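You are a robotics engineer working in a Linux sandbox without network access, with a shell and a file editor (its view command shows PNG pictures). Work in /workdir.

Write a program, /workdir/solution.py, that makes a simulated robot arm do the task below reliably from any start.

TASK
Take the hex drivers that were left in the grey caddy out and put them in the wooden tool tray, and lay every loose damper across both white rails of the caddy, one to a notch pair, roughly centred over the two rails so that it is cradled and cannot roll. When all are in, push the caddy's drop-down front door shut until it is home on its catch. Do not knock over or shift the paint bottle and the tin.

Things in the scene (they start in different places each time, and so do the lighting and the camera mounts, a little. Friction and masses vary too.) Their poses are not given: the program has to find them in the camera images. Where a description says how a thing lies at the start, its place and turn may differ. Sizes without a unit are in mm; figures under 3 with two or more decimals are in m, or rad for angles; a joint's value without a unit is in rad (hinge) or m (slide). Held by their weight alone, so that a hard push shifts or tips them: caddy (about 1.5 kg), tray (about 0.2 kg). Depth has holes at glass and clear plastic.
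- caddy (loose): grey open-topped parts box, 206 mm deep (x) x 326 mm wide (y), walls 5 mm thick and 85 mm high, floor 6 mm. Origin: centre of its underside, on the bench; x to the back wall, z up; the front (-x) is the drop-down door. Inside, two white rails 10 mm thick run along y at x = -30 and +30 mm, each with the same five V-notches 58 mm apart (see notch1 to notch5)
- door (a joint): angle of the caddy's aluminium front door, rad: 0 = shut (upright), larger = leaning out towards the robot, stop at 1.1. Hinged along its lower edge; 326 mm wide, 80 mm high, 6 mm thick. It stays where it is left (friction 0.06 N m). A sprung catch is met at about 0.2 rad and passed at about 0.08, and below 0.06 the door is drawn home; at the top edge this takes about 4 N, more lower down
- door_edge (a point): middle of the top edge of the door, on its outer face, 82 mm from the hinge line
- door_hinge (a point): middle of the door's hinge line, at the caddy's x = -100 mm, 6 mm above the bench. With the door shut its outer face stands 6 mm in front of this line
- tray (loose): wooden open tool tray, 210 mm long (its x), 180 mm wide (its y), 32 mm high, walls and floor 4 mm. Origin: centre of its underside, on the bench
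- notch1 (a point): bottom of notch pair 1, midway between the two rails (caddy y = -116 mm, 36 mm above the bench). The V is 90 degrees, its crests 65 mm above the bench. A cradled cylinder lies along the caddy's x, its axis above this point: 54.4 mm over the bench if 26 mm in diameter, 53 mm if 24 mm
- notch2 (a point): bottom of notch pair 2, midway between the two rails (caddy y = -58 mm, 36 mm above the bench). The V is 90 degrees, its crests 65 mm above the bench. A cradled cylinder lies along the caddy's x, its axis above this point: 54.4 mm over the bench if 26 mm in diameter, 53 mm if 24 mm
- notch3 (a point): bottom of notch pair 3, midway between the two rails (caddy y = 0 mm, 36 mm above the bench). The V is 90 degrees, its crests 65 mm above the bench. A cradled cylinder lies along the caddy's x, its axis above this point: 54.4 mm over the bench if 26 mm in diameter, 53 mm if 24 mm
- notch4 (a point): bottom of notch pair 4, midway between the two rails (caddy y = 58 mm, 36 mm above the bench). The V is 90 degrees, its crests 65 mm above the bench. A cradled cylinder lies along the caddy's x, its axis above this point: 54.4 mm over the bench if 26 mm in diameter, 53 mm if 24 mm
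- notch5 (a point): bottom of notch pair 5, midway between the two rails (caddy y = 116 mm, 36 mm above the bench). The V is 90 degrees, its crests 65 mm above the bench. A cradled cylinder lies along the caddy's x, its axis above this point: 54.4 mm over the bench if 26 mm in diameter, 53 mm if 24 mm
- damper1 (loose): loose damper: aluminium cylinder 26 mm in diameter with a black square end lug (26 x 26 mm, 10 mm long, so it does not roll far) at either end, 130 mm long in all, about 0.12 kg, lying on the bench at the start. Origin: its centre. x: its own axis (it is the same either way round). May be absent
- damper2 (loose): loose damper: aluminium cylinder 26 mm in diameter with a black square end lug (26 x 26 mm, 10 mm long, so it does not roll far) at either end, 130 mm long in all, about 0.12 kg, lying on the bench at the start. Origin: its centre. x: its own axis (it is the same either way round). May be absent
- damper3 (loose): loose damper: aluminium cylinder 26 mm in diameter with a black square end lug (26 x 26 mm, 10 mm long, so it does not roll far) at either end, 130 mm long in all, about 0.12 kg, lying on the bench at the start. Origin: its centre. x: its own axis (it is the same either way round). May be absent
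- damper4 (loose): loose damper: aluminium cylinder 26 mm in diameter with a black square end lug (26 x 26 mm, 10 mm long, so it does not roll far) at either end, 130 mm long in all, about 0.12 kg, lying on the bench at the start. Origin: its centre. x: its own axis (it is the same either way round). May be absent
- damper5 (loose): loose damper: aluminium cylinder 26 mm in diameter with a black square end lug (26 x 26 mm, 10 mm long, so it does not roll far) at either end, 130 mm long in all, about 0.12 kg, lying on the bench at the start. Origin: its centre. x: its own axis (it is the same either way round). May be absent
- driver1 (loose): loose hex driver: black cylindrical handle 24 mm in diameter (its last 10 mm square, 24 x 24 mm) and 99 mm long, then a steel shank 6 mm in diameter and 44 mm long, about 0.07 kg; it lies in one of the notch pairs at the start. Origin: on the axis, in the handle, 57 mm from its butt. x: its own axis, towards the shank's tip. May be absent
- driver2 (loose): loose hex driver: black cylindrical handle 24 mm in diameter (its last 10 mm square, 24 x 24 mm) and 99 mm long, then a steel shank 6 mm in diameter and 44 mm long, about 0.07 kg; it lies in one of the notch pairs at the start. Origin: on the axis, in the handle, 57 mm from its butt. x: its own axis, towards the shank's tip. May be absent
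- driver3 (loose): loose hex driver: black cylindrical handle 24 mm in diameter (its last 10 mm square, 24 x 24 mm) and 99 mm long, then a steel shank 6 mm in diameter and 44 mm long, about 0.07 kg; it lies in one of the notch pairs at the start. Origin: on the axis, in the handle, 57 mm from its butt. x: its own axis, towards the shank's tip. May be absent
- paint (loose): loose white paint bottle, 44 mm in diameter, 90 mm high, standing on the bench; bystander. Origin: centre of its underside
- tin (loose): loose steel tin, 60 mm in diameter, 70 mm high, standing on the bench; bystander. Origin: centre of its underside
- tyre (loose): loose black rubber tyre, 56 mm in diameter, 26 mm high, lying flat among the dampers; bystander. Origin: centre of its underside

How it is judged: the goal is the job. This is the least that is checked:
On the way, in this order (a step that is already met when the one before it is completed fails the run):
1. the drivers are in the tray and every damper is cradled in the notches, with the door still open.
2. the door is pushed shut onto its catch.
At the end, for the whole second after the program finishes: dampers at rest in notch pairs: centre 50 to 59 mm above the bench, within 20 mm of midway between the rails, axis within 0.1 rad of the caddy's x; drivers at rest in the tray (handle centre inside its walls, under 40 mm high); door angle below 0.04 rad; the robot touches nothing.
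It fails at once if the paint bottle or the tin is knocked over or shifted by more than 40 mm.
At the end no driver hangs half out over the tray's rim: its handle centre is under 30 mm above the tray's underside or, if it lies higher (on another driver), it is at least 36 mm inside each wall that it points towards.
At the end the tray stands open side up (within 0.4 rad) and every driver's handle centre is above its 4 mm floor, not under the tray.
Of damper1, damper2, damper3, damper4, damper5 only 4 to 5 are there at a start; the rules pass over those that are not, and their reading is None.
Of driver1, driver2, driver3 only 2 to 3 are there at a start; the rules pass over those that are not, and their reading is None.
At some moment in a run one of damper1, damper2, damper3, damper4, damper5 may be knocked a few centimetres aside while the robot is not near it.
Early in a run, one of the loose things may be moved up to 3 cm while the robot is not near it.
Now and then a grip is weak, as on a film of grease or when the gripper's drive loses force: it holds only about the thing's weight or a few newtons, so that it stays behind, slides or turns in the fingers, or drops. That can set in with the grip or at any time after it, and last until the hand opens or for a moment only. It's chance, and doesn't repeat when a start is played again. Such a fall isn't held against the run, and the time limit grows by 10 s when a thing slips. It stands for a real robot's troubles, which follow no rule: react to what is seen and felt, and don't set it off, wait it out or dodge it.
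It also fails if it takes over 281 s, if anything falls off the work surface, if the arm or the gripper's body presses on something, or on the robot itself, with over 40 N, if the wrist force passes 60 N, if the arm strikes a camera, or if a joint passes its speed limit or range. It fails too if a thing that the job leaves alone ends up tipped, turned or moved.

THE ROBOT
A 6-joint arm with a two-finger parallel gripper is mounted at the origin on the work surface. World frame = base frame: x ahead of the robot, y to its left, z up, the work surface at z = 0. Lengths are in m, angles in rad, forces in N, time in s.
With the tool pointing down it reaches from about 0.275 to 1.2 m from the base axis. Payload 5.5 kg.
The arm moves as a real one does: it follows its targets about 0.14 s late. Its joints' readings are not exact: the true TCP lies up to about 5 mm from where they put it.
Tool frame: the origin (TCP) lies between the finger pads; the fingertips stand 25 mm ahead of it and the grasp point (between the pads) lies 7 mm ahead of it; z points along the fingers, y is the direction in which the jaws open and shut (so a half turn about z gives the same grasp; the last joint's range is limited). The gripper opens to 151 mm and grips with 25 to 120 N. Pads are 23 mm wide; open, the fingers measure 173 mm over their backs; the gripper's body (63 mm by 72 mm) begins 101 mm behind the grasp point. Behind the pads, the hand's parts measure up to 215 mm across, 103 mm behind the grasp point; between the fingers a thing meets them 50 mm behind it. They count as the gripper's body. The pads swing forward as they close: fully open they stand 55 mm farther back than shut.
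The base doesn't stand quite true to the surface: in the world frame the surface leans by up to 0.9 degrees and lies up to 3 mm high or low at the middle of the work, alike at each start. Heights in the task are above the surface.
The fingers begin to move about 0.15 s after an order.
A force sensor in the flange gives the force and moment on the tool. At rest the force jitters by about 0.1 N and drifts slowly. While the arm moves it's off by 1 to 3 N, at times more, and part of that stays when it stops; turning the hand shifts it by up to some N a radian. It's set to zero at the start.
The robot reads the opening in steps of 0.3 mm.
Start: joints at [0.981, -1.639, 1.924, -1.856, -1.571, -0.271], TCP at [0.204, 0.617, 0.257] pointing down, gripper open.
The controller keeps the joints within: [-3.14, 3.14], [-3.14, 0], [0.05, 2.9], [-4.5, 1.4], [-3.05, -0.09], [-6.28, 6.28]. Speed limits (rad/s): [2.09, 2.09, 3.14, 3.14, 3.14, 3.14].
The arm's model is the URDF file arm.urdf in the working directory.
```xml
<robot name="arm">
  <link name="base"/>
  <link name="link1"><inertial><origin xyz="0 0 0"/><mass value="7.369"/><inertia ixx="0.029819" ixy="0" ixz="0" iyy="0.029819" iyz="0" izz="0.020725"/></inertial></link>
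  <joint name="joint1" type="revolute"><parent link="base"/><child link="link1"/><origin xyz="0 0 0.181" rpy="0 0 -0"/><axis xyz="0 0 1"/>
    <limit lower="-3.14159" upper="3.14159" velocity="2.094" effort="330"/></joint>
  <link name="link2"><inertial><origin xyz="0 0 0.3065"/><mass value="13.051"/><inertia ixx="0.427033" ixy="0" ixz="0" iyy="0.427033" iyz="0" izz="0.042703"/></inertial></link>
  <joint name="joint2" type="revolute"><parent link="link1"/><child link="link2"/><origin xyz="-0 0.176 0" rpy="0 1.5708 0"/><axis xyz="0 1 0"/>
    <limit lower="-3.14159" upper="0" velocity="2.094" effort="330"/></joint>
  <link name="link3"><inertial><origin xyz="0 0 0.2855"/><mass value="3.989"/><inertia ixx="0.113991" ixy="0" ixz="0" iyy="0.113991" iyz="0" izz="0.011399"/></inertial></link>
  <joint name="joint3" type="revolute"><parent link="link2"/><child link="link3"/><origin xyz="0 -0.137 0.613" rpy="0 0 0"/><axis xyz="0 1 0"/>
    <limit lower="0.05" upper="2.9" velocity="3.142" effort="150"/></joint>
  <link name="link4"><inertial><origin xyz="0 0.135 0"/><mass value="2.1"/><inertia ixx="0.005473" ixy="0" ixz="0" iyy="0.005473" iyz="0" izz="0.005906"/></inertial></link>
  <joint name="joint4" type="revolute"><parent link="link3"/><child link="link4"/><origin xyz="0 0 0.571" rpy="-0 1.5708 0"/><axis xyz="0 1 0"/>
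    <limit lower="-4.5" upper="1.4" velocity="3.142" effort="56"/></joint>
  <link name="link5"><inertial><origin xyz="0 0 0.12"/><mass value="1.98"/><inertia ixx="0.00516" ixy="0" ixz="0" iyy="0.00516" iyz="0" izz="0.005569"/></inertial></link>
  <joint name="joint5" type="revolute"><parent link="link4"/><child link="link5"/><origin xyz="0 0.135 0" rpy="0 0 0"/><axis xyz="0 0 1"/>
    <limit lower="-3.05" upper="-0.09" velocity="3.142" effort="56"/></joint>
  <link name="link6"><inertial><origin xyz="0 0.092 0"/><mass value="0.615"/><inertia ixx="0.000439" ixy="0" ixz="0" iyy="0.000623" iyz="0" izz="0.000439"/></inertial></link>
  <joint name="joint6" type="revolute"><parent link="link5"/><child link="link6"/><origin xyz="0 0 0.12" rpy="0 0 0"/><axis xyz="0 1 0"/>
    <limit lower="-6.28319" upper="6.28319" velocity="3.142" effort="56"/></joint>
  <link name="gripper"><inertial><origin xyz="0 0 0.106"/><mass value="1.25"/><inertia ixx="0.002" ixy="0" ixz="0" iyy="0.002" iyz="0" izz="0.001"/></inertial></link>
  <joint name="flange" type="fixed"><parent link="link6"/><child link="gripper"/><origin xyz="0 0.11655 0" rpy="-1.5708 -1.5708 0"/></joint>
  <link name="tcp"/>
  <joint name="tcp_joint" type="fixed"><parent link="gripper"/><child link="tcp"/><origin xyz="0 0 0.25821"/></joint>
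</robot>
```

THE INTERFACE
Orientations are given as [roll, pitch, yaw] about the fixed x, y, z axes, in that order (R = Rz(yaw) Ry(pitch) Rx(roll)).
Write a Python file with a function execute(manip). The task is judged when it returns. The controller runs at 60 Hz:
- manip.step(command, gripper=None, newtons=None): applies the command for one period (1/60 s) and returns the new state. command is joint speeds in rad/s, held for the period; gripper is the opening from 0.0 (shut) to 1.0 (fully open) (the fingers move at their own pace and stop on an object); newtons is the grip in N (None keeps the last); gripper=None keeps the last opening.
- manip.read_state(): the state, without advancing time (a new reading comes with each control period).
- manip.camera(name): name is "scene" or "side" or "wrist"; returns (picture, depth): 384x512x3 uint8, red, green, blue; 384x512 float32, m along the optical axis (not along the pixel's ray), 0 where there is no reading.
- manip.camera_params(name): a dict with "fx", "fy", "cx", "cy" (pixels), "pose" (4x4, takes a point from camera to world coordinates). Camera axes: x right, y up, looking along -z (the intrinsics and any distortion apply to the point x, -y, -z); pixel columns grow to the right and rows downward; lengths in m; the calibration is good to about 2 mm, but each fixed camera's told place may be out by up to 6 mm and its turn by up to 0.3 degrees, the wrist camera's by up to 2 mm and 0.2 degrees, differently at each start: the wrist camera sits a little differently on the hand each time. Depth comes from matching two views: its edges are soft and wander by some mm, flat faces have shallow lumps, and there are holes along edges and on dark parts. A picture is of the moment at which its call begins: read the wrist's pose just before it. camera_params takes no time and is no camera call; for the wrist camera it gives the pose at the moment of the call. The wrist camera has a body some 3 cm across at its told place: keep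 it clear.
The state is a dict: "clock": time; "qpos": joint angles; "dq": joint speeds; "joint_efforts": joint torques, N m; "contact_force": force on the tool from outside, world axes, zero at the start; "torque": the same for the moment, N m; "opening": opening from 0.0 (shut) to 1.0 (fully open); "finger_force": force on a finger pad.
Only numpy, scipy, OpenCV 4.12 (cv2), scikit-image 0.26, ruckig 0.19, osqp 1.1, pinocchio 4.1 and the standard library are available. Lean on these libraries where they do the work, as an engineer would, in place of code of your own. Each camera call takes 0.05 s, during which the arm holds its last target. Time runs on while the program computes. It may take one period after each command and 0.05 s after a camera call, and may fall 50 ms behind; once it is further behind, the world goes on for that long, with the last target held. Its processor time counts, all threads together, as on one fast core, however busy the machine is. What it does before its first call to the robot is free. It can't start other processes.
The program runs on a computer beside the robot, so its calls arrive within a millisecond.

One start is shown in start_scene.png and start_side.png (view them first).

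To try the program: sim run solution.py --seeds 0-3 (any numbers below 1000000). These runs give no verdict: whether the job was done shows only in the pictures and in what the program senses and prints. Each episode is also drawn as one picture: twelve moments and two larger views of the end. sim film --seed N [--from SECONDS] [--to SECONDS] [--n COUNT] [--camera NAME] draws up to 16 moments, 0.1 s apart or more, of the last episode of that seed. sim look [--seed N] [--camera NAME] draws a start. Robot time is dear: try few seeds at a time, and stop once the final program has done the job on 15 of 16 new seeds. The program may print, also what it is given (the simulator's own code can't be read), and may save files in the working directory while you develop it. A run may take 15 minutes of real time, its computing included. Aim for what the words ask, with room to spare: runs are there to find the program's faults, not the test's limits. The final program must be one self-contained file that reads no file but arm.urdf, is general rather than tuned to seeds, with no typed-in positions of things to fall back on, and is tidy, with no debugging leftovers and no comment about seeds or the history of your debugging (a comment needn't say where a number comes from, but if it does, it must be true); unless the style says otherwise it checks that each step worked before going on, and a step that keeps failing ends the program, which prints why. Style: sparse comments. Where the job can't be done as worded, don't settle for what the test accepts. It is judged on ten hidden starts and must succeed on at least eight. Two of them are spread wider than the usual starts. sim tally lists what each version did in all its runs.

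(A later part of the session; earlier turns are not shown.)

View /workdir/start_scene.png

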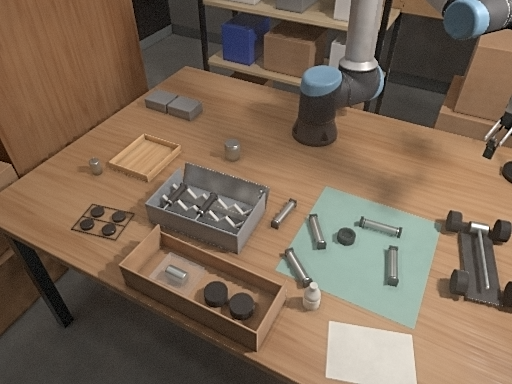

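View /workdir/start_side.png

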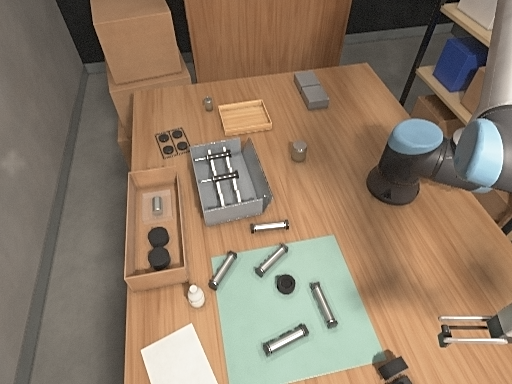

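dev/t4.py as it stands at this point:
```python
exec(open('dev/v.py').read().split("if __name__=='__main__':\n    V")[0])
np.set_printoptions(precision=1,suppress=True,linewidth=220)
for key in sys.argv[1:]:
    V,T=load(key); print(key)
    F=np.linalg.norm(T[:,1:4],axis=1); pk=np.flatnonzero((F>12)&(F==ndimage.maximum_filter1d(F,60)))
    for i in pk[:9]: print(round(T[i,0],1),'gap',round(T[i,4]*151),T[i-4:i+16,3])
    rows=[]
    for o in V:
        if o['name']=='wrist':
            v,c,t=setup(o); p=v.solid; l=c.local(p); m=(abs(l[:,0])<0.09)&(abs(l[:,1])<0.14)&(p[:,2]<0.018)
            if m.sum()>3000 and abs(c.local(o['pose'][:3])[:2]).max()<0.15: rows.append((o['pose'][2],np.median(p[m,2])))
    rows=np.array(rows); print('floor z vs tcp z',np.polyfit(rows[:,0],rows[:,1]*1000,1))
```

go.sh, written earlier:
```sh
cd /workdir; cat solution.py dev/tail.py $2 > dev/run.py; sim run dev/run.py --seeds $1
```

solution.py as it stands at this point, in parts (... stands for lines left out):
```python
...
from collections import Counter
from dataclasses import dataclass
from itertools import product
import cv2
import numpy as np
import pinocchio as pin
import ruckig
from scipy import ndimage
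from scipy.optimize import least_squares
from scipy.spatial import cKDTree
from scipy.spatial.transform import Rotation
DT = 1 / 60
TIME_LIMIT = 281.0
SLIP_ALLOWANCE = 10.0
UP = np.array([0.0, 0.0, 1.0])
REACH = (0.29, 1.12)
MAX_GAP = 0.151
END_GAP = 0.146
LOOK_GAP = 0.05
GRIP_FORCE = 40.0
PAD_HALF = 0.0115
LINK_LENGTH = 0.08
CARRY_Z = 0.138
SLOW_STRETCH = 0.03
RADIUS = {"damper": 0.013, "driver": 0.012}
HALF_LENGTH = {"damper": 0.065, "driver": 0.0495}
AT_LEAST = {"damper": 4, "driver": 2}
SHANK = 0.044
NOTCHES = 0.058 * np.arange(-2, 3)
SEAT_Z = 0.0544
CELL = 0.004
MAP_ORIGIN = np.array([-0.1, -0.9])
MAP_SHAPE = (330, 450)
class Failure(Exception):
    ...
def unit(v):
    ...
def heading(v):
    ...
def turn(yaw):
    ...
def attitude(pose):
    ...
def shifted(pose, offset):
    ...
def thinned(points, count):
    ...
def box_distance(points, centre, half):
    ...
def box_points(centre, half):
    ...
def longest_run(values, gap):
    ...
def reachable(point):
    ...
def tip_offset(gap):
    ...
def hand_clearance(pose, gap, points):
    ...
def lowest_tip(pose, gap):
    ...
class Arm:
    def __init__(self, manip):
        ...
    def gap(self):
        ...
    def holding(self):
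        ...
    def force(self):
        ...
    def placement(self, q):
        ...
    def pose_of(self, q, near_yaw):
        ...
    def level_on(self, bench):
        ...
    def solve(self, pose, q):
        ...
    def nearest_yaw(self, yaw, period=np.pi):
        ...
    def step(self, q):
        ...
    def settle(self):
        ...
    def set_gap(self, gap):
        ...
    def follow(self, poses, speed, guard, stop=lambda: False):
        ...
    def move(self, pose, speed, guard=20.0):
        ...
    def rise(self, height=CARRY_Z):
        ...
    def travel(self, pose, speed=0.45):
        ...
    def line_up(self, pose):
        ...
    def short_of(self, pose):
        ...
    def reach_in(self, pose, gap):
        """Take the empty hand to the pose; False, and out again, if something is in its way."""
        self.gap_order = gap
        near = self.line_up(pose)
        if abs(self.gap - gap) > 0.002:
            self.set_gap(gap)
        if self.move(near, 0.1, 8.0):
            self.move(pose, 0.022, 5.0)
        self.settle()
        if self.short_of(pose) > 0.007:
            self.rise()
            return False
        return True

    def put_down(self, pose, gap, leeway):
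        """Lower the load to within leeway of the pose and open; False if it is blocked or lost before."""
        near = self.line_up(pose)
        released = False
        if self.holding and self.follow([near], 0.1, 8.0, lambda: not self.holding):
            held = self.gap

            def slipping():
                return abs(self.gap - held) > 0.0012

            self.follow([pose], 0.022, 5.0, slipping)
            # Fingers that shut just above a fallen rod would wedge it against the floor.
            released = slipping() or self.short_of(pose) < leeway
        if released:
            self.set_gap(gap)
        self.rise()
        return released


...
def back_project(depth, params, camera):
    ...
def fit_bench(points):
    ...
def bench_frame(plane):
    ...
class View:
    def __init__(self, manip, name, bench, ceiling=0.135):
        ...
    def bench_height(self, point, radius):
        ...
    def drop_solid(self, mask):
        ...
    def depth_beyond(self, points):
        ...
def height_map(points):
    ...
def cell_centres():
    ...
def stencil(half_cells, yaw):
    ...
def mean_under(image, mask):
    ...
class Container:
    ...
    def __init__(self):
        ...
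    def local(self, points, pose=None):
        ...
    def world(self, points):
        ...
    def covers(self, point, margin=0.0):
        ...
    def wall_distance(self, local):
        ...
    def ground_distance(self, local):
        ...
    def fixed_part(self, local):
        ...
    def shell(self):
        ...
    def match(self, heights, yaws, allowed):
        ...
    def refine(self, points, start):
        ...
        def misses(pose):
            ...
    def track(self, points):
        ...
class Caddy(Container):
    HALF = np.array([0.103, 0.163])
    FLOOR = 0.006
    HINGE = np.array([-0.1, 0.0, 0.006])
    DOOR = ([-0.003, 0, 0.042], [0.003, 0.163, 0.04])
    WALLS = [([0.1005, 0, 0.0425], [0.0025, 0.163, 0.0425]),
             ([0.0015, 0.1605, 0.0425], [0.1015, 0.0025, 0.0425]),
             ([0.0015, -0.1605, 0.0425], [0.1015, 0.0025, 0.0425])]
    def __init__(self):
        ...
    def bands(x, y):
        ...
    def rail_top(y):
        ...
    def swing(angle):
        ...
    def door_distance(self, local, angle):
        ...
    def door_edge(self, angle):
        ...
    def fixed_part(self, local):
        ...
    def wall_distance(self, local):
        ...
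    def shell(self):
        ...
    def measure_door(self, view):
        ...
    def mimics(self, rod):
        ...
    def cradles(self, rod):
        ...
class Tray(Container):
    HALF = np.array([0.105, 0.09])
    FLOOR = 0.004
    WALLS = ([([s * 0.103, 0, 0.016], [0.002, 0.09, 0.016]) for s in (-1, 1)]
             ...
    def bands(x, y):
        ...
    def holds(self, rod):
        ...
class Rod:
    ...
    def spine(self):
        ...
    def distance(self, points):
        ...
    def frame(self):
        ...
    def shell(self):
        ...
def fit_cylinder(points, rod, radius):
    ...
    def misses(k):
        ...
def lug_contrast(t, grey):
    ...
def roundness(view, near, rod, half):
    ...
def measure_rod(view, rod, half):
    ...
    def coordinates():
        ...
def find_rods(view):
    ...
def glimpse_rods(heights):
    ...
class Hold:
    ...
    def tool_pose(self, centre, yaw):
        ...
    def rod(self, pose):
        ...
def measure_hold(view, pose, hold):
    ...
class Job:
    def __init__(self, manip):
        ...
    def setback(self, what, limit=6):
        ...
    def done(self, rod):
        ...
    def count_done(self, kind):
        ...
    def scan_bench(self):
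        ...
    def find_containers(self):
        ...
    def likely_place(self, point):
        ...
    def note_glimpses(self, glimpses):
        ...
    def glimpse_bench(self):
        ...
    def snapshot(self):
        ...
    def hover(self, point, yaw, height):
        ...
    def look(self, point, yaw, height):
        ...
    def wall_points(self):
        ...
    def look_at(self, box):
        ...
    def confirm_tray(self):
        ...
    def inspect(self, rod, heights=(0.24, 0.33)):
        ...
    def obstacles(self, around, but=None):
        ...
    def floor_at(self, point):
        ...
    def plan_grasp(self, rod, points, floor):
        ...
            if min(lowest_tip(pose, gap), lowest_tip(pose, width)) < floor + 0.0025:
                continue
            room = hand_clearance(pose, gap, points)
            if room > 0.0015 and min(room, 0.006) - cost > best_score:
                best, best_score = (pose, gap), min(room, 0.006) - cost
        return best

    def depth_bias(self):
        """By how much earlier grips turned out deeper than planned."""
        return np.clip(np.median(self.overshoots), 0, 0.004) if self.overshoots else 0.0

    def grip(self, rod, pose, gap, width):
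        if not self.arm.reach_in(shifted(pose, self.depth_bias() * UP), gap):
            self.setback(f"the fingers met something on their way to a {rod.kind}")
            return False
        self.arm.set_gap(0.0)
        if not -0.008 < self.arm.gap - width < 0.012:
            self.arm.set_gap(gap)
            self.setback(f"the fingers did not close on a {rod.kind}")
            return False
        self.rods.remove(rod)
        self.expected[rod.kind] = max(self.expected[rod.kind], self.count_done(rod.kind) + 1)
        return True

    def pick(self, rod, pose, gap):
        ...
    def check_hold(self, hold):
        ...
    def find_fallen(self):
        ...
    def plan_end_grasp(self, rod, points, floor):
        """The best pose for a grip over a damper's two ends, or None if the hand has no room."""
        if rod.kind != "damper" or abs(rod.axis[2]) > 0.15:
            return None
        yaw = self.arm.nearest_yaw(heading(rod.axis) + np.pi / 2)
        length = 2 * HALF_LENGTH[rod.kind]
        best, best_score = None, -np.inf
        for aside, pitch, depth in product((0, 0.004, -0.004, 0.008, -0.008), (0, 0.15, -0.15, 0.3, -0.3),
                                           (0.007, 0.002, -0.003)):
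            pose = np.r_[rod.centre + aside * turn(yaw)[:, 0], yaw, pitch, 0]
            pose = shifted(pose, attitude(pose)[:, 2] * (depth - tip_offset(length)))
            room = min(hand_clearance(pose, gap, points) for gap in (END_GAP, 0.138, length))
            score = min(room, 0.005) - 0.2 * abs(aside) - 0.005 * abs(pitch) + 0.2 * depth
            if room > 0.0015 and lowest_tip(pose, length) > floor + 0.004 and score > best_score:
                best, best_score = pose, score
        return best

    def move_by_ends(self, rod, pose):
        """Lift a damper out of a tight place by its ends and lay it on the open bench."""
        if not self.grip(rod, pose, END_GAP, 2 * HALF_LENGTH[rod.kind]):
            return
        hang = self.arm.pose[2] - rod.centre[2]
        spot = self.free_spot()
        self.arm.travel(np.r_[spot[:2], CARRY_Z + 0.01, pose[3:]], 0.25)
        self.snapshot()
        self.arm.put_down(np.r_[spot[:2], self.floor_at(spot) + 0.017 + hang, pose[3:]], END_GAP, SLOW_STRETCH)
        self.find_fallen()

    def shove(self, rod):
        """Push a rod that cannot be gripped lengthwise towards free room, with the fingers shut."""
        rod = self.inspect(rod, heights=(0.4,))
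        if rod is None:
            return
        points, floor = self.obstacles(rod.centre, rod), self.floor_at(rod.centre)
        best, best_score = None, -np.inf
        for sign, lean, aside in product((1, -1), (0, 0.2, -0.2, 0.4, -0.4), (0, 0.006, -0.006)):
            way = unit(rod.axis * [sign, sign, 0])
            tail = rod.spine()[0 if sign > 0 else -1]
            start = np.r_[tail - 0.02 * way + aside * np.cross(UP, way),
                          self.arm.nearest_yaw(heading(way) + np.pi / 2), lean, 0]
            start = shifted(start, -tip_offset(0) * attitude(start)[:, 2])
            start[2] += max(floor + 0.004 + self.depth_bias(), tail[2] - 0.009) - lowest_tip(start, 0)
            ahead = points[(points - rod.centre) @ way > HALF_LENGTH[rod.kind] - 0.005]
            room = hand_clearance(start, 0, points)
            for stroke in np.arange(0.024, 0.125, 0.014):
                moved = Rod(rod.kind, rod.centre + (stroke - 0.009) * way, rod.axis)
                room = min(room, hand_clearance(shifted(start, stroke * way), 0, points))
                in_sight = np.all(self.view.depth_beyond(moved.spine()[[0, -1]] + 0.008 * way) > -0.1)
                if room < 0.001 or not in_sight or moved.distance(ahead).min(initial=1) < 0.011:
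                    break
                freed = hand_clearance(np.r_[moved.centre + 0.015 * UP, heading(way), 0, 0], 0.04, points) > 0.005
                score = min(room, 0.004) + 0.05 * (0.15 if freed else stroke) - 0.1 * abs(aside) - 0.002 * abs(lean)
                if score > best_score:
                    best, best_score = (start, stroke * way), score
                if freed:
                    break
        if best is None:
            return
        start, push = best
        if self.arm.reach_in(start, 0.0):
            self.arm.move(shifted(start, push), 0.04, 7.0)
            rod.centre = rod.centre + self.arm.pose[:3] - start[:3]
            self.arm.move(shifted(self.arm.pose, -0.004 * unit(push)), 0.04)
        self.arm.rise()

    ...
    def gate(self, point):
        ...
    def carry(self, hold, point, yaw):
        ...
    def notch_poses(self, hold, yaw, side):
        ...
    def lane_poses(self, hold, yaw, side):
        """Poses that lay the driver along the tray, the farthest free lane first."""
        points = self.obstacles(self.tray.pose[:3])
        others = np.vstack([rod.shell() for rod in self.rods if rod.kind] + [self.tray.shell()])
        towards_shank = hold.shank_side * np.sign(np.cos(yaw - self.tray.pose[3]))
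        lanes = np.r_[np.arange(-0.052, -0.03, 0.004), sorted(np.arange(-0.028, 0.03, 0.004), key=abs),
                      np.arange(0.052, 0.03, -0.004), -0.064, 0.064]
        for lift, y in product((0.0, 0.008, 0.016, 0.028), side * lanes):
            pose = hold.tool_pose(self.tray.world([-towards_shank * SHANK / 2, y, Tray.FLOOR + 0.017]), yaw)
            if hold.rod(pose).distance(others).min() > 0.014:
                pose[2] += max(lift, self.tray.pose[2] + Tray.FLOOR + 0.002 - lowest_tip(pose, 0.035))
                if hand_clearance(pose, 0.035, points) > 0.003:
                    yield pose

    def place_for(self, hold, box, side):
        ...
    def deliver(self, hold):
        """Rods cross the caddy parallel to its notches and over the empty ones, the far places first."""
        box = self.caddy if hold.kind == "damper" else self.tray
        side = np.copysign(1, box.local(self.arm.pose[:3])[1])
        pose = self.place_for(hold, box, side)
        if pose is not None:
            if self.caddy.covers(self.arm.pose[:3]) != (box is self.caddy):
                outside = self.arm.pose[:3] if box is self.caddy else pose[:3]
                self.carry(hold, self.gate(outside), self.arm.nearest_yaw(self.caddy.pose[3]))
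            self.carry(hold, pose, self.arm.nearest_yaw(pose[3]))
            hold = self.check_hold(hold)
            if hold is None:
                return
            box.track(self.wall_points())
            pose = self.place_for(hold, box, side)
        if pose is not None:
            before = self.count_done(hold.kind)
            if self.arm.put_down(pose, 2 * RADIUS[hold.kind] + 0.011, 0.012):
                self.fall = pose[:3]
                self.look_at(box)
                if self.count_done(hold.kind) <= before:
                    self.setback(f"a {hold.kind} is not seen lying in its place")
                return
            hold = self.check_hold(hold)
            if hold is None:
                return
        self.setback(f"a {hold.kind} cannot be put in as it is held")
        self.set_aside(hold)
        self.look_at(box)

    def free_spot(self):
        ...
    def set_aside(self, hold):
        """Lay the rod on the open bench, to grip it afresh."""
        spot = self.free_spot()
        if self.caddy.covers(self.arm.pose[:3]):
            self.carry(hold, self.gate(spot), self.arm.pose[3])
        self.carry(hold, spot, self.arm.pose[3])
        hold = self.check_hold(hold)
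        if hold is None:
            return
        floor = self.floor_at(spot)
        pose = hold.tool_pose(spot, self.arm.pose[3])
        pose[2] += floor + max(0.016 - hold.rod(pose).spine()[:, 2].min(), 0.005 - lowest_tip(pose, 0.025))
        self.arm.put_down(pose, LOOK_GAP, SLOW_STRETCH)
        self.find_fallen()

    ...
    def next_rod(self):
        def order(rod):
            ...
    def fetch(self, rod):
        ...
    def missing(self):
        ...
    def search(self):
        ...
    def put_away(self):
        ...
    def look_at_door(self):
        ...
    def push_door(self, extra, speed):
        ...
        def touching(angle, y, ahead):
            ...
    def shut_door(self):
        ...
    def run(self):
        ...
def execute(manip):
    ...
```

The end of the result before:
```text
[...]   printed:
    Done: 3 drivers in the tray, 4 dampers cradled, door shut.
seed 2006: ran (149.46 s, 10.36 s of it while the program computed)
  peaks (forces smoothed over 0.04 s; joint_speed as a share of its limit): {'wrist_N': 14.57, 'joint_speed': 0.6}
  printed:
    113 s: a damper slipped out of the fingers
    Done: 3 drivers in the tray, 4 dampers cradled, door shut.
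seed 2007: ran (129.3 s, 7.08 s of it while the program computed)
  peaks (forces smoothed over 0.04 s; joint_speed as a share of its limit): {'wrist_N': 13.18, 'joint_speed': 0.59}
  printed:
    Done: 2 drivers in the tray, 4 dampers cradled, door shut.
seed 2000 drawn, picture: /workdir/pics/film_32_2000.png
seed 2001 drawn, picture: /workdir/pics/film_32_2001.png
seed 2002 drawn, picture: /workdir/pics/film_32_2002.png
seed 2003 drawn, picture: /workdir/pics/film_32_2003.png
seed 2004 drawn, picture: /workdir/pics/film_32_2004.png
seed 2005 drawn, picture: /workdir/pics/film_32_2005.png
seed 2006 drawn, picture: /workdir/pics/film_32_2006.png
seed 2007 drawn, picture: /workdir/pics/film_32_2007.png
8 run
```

```bash
cd /workdir; sim film --seed 2003 --from 116 --to 122.5 --n 12 --camera wrist; sim film --seed 2003 --from 120 --to 122.5 --n 8 --camera side; ls -t pics | head -2
```

View /workdir/pics/film_32_2003.png

```text
picture: /workdir/pics/part_0_2003.png
picture: /workdir/pics/part_1_2003.png
part_1_2003.png
part_0_2003.png
```

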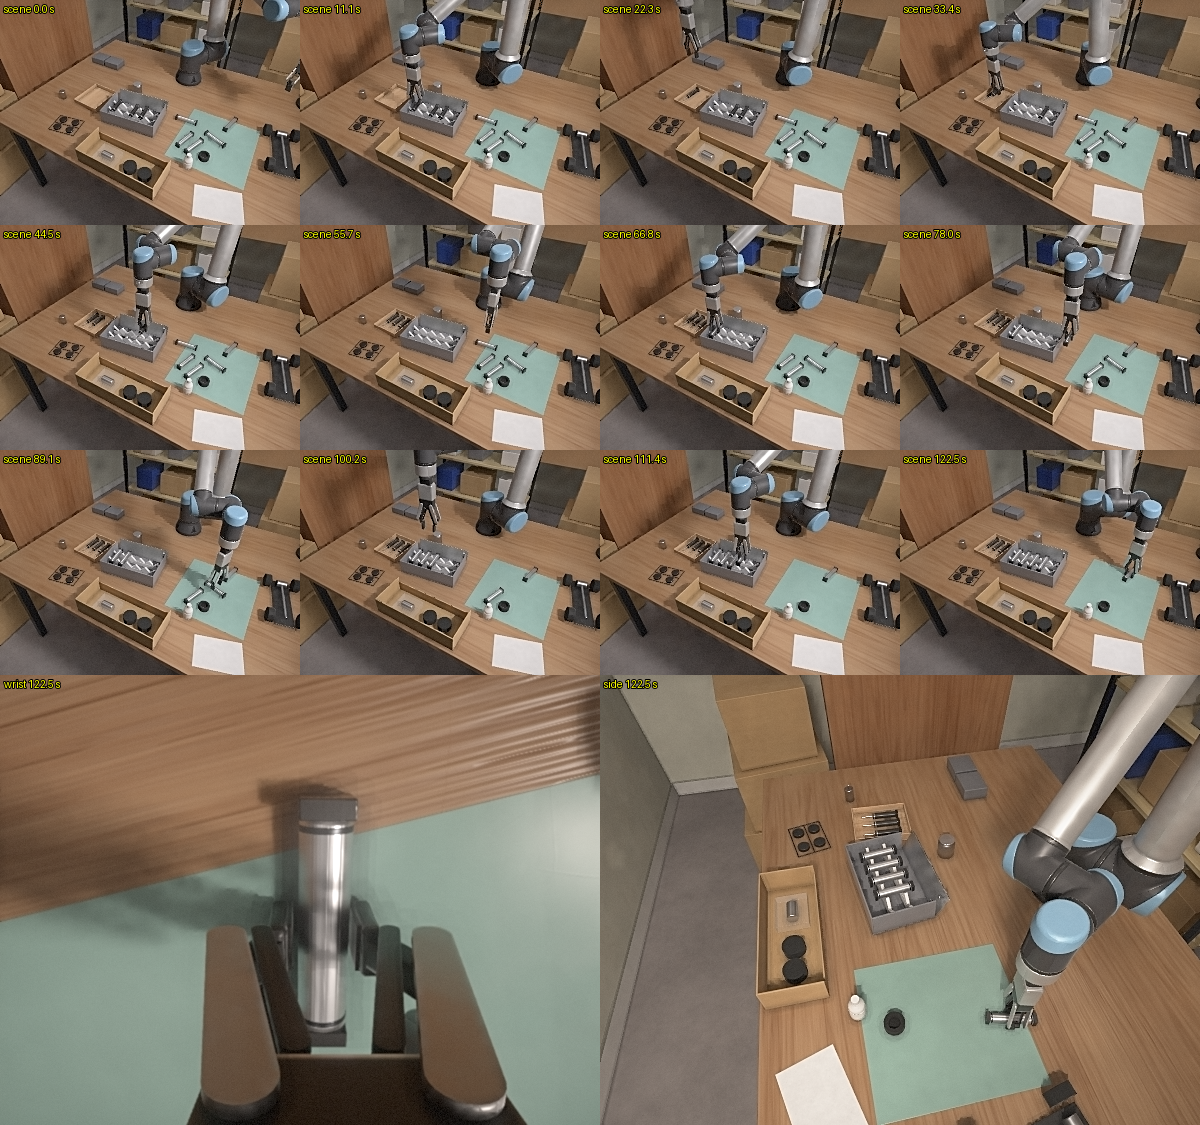

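```bash
cd /workdir; python - <<'E'
exec(open('dev/ed.py').read())
rep('''    def put_down(self''','''    def leave_swing_room(self, width):
        """The tips advance as the fingers shut to width: feel that far ahead and back off from any floor."""
        start, fingers = self.pose, attitude(self.pose)[:, 2]
        swing = (tip_offset(width - 0.004) - tip_offset(self.gap) + 0.001) * fingers
        clear = self.move(shifted(start, swing), 0.008, 4.0)
        self.move(start if clear else shifted(self.pose, -swing), 0.03)

    def put_down(self''')
rep('''        self.arm.set_gap(0.0)
        if not -0.008''','''        if gap < END_GAP and lowest_tip(pose, width) < self.floor_at(rod.centre) + 0.01:
            self.arm.leave_swing_room(width)
        self.arm.set_gap(0.0)
        if not -0.008''')
rep("(0.007, 0.002, -0.003)","(0.003, 0.0, -0.004)")
E
sh dev/go.sh 2003; f=$(ls -t data/*.log | head -1); grep "plan_grasp\|measure_hold\|GUARD\|short" $f | cut -c1-150; python dev/t4.py $(basename $f .log)
```

```text
seed 2003: ran (155.97 s, 9.29 s of it while the program computed)
  peaks (forces smoothed over 0.04 s; joint_speed as a share of its limit): {'wrist_N': 18.24, 'joint_speed': 0.63}
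  printed:
    Done: 3 drivers in the tray, 5 dampers cradled, door shut.
    key 0040 maxF 32.9
seed 2003 drawn, picture: /workdir/pics/film_33_2003.png
1 run
[9.2] plan_grasp [0.0071 0.0008 0.011  0.112  0.011  0.    ] gap 0.033 room 0.0065 floor 0.0044
[14.6] measure_hold v6 (array([-0.0056,  0.    ,  0.0079]), np.float64(0.02)) was [-0.007   0.      0.0111] gap 0.0220
[16.6] measure_hold v7 (array([-0.0058,  0.    ,  0.0079]), np.float64(0.02)) was [-0.0056  0.      0.0079] gap 0.0220
[19.8] follow GUARD 5.0 at [ 0.5026 -0.4734  0.035  -0.0426 -0.02   -0.    ]
[23.8] plan_grasp [0.0071 0.0009 0.011  0.1214 0.0147 0.    ] gap 0.046 room 0.0121 floor 0.0042
[29.2] measure_hold v10 (array([-0.007,  0.   ,  0.012]), np.float64(0.0)) was [-0.007  -0.      0.0143] gap 0.0217
[31.5] measure_hold v11 (array([-0.0074,  0.    ,  0.0096]), np.float64(0.06)) was [-0.007  0.     0.012] gap 0.0217
[34.9] follow GUARD 5.0 at [ 0.506  -0.4224  0.0351 -0.0424 -0.06   -0.    ]
[39.1] plan_grasp [0.0071 0.0008 0.011  0.1158 0.0105 0.    ] gap 0.046 room 0.0070 floor 0.0041
[44.5] measure_hold v14 (array([-0.007 ,  0.    ,  0.0109]), np.float64(0.02)) was [-0.007  -0.      0.0138] gap 0.0217
[46.9] measure_hold v15 (array([-0.0065,  0.    ,  0.0109]), np.float64(0.02)) was [-0.007   0.      0.0109] gap 0.0217
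[50.2] follow GUARD 5.0 at [ 0.5081 -0.3713  0.0359 -0.0413 -0.02   -0.    ]
[55.1] plan_grasp [-0.      0.      0.0139 -1.4692 -0.0002  0.    ] gap 0.048 room 0.0477 floor -0.0017
[61.9] measure_hold v18 (array([-0.0018,  0.    ,  0.016 ]), np.float64(0.02)) was [-0.      0.      0.0169] gap 0.0232
[65.5] measure_hold v19 (array([-0.0016,  0.    ,  0.016 ]), np.float64(0.02)) was [-0.0018  0.      0.016 ] gap 0.0232
[68.5] follow GUARD 5.0 at [ 0.5657 -0.2309  0.076  -3.0169 -0.02    0.    ]
[72.6] plan_grasp [ 0.     -0.      0.0139 -3.4304 -0.0028  0.    ] gap 0.048 room 0.0237 floor -0.0011
[79.5] measure_hold v22 (array([-0.0002,  0.    ,  0.016 ]), np.float64(0.02)) was [-0.     -0.      0.0166] gap 0.0232
[82.0] measure_hold v23 (array([-0.0002,  0.    ,  0.016 ]), np.float64(0.02)) was [-0.0002  0.      0.016 ] gap 0.0232
[85.0] follow GUARD 5.0 at [ 0.56   -0.1741  0.0759 -3.0146 -0.02    0.    ]
[89.4] plan_grasp [ 0.      0.0001  0.0139 -1.9148 -0.0078  0.    ] gap 0.048 room 0.0305 floor -0.0010
[96.4] measure_hold v26 (array([-0.0016,  0.    ,  0.016 ]), np.float64(0.02)) was [-0.      0.      0.0162] gap 0.0235
[99.2] measure_hold v27 (array([-0.0024,  0.    ,  0.0149]), np.float64(0.04)) was [-0.0016  0.      0.016 ] gap 0.0235
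[102.3] follow GUARD 5.0 at [ 0.5509 -0.1169  0.075  -3.0152 -0.04    0.    ]
[106.5] plan_grasp [-0.0001  0.      0.0139 -3.4967  0.0052  0.    ] gap 0.048 room 0.0157 floor -0.0009
[111.1] follow GUARD 4.0 at [ 0.584   0.271   0.0253 -3.4967  0.0052  0.    ]
[113.2] measure_hold v30 (array([0.   , 0.   , 0.017]), np.float64(0.0)) was [0.     0.     0.0172] gap 0.0232
[115.6] measure_hold v31 (array([-0.   ,  0.   ,  0.017]), np.float64(0.0)) was [0.    0.    0.017] gap 0.0232
[123.3] plan_grasp [-0.      0.      0.0139 -3.3813  0.003   0.    ] gap 0.048 room 0.1192 floor -0.0019
[127.8] follow GUARD 4.0 at [ 0.3281  0.3916  0.0245 -3.3813  0.003   0.    ]
[129.9] measure_hold v34 (array([-0.0005,  0.    ,  0.016 ]), np.float64(0.04)) was [0.     0.     0.0172] gap 0.0232
[132.7] measure_hold v35 (array([-0.0004,  0.    ,  0.016 ]), np.float64(0.04)) was [-0.0005  0.      0.016 ] gap 0.0232
[135.8] follow GUARD 5.0 at [ 0.5396 -0.0026  0.0764 -3.0219 -0.04    0.    ]
[150.6] follow GUARD 4.0 at [ 0.4351 -0.1324  0.0955 -3.0135  0.      0.    ]
0040
19.8 gap 22 [-1.1 -1.3  5.6 20.6 21.5 12.2  3.7 -0.8 -1.6 -1.9 -1.2 -1.1 -1.1 -1.1 -0.4  0.2  0.1  0.1  0.1  0.1]
34.9 gap 22 [-1.2 -1.5  1.  14.8 20.8 20.3 11.6  3.9 -0.5 -1.2 -1.4 -1.  -0.9 -0.5 -0.6  0.3  0.2  0.4  0.2  0. ]
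50.2 gap 22 [-1.2 -1.1  0.2  9.9 13.4 11.8  3.3 -0.6 -0.6 -0.4 -0.9 -0.7 -0.5 -0.3  0.   0.4  0.3  0.3  0.3  0.2]
60.7 gap 24 [ 0.5  0.2 -0.2  0.4 29.2  7.2  6.1  6.9  6.8  7.   6.8  6.8  6.9  6.9  6.8  6.8  6.5  5.3  3.3  0.8]
78.2 gap 24 [-0.4  0.2 -0.5  1.9 28.6  5.9  6.   6.9  6.7  6.4  6.6  6.8  6.8  6.9  6.8  6.9  6.6  5.3  3.   1.1]
95.0 gap 24 [-0.2 -0.2  0.   1.  27.3  5.   5.3  6.3  5.5  5.8  5.7  5.7  5.6  5.6  5.9  5.5  5.5  4.5  2.3  0.2]
111.1 gap 48 [-0.3  0.9 10.3 15.1 17.7 12.5  6.2  1.3 -0.5 -0.5 -0.6 -0.9 -0.8 -0.4 -0.4 -0.7 -0.7 -0.8 -1.4 -0.5]
111.9 gap 24 [-0.2  0.7 -0.5  1.9 26.8  4.3  5.   5.7  6.   5.6  5.9  5.6  5.7  5.7  5.7  5.8  5.8  5.1  4.5  2.4]
127.8 gap 48 [-0.5  0.7 12.8 19.5 23.5 19.1 11.2  4.8  0.7 -0.7 -0.6 -0.6 -1.  -0.9 -0.8 -1.2 -0.4 -0.6 -0.5 -0.6]
floor z vs tcp z [-5.4  6.2]
```

```bash
cd /workdir; python - <<'E'
exec(open('dev/ed.py').read())
rep('''    def leave_swing_room(self, width):
        """The tips advance as the fingers shut to width: feel that far ahead and back off from any floor."""
        start, fingers = self.pose, attitude(self.pose)[:, 2]
        swing = (tip_offset(width - 0.004) - tip_offset(self.gap) + 0.001) * fingers
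        clear = self.move(shifted(start, swing), 0.008, 4.0)
        self.move(start if clear else shifted(self.pose, -swing), 0.03)
''','''    def feel_down_to(self, pose, width):
        """The tips advance as the fingers shut to width: feel that far ahead and back off from any floor."""
        swing = (tip_offset(width - 0.004) - tip_offset(self.gap) + 0.001) * attitude(pose)[:, 2]
        clear = self.move(shifted(pose, swing), 0.008, 4.0)
        self.move(pose if clear else shifted(self.pose, -swing), 0.03)
''')
rep('''        if not self.arm.reach_in(shifted(pose, self.depth_bias() * UP), gap):
''','''        near_floor = gap < END_GAP and lowest_tip(pose, width) < self.floor_at(rod.centre) + 0.01
        pose = self.corrected(pose)
        if not self.arm.reach_in(shifted(pose, -0.003 * near_floor * attitude(pose)[:, 2]), gap):
''')
rep('''        if gap < END_GAP and lowest_tip(pose, width) < self.floor_at(rod.centre) + 0.01:
            self.arm.leave_swing_room(width)
''','''        if near_floor:
            self.arm.feel_down_to(pose, width)
''')
rep('''    def depth_bias(self):
        """By how much earlier grips turned out deeper than planned."""
        return np.clip(np.median(self.overshoots), 0, 0.004) if self.overshoots else 0.0
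''','''    def corrected(self, pose):
        """The pose raised by as much as earlier grips turned out deeper than planned."""
        return shifted(pose, np.clip(np.percentile(self.overshoots or [0], 70), 0, 0.004) * UP)
''')
rep("max(floor + 0.004 + self.depth_bias(), tail[2] - 0.009) - lowest_tip(start, 0)\n","max(floor + 0.006, tail[2] - 0.008) - lowest_tip(start, 0)\n            start = self.corrected(start)\n")
rep("self.move(pose, 0.022, 5.0)\n        self.settle()","self.move(pose, 0.016, 5.0)\n        self.settle()")
rep("Tray.FLOOR + 0.002 - lowest_tip(pose, 0.035)","Tray.FLOOR + 0.005 - lowest_tip(pose, 0.022)")
rep("self.arm.put_down(pose, 2 * RADIUS","self.arm.put_down(self.corrected(pose), 2 * RADIUS")
rep("self.arm.put_down(pose, LOOK_GAP","self.arm.put_down(self.corrected(pose), LOOK_GAP")
rep('''        self.arm.put_down(np.r_[spot[:2], self.floor_at(spot) + 0.017 + hang, pose[3:]], END_GAP, SLOW_STRETCH)''','''        self.arm.put_down(np.r_[spot[:2], self.floor_at(spot) + 0.02 + hang, pose[3:]], END_GAP, SLOW_STRETCH)''')
E
grep -n depth_bias solution.py; md5sum solution.py; sim run solution.py --seeds 3000-3007 | grep -v drawn
```

```text
e3505fb546abaad0b837235d9f9e9edf  solution.py
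seed 3000: ran (151.15 s, 7.9 s of it while the program computed)
  peaks (forces smoothed over 0.04 s; joint_speed as a share of its limit): {'wrist_N': 12.95, 'joint_speed': 0.64}
  printed:
    Done: 3 drivers in the tray, 4 dampers cradled, door shut.
seed 3001: ran (132.41 s, 7.42 s of it while the program computed)
  peaks (forces smoothed over 0.04 s; joint_speed as a share of its limit): {'wrist_N': 14.34, 'joint_speed': 0.58}
  printed:
    Done: 2 drivers in the tray, 4 dampers cradled, door shut.
seed 3002: ran (134.29 s, 7.17 s of it while the program computed)
  peaks (forces smoothed over 0.04 s; joint_speed as a share of its limit): {'wrist_N': 13.39, 'joint_speed': 0.6}
  printed:
    Done: 2 drivers in the tray, 4 dampers cradled, door shut.
seed 3003: ran (160.15 s, 8.52 s of it while the program computed)
  peaks (forces smoothed over 0.04 s; joint_speed as a share of its limit): {'wrist_N': 12.22, 'joint_speed': 0.62}
  printed:
    103 s: a damper slipped out of the fingers
    Done: 3 drivers in the tray, 4 dampers cradled, door shut.
seed 3004: ran (150.62 s, 8.43 s of it while the program computed)
  peaks (forces smoothed over 0.04 s; joint_speed as a share of its limit): {'wrist_N': 12.18, 'joint_speed': 0.61}
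  printed:
    Done: 3 drivers in the tray, 4 dampers cradled, door shut.
seed 3005: ran (185.49 s, 10.06 s of it while the program computed)
  peaks (forces smoothed over 0.04 s; joint_speed as a share of its limit): {'wrist_N': 19.6, 'joint_speed': 0.67}
  printed:
    115 s: no room for the fingers across a damper
    Done: 3 drivers in the tray, 5 dampers cradled, door shut.
seed 3006: ran (154.96 s, 8.19 s of it while the program computed)
  peaks (forces smoothed over 0.04 s; joint_speed as a share of its limit): {'wrist_N': 11.34, 'joint_speed': 0.65}
  printed:
    Done: 3 drivers in the tray, 4 dampers cradled, door shut.
seed 3007: ran (150.8 s, 8.33 s of it while the program computed)
  peaks (forces smoothed over 0.04 s; joint_speed as a share of its limit): {'wrist_N': 12.66, 'joint_speed': 0.68}
  printed:
    Done: 2 drivers in the tray, 5 dampers cradled, door shut.
8 run
```

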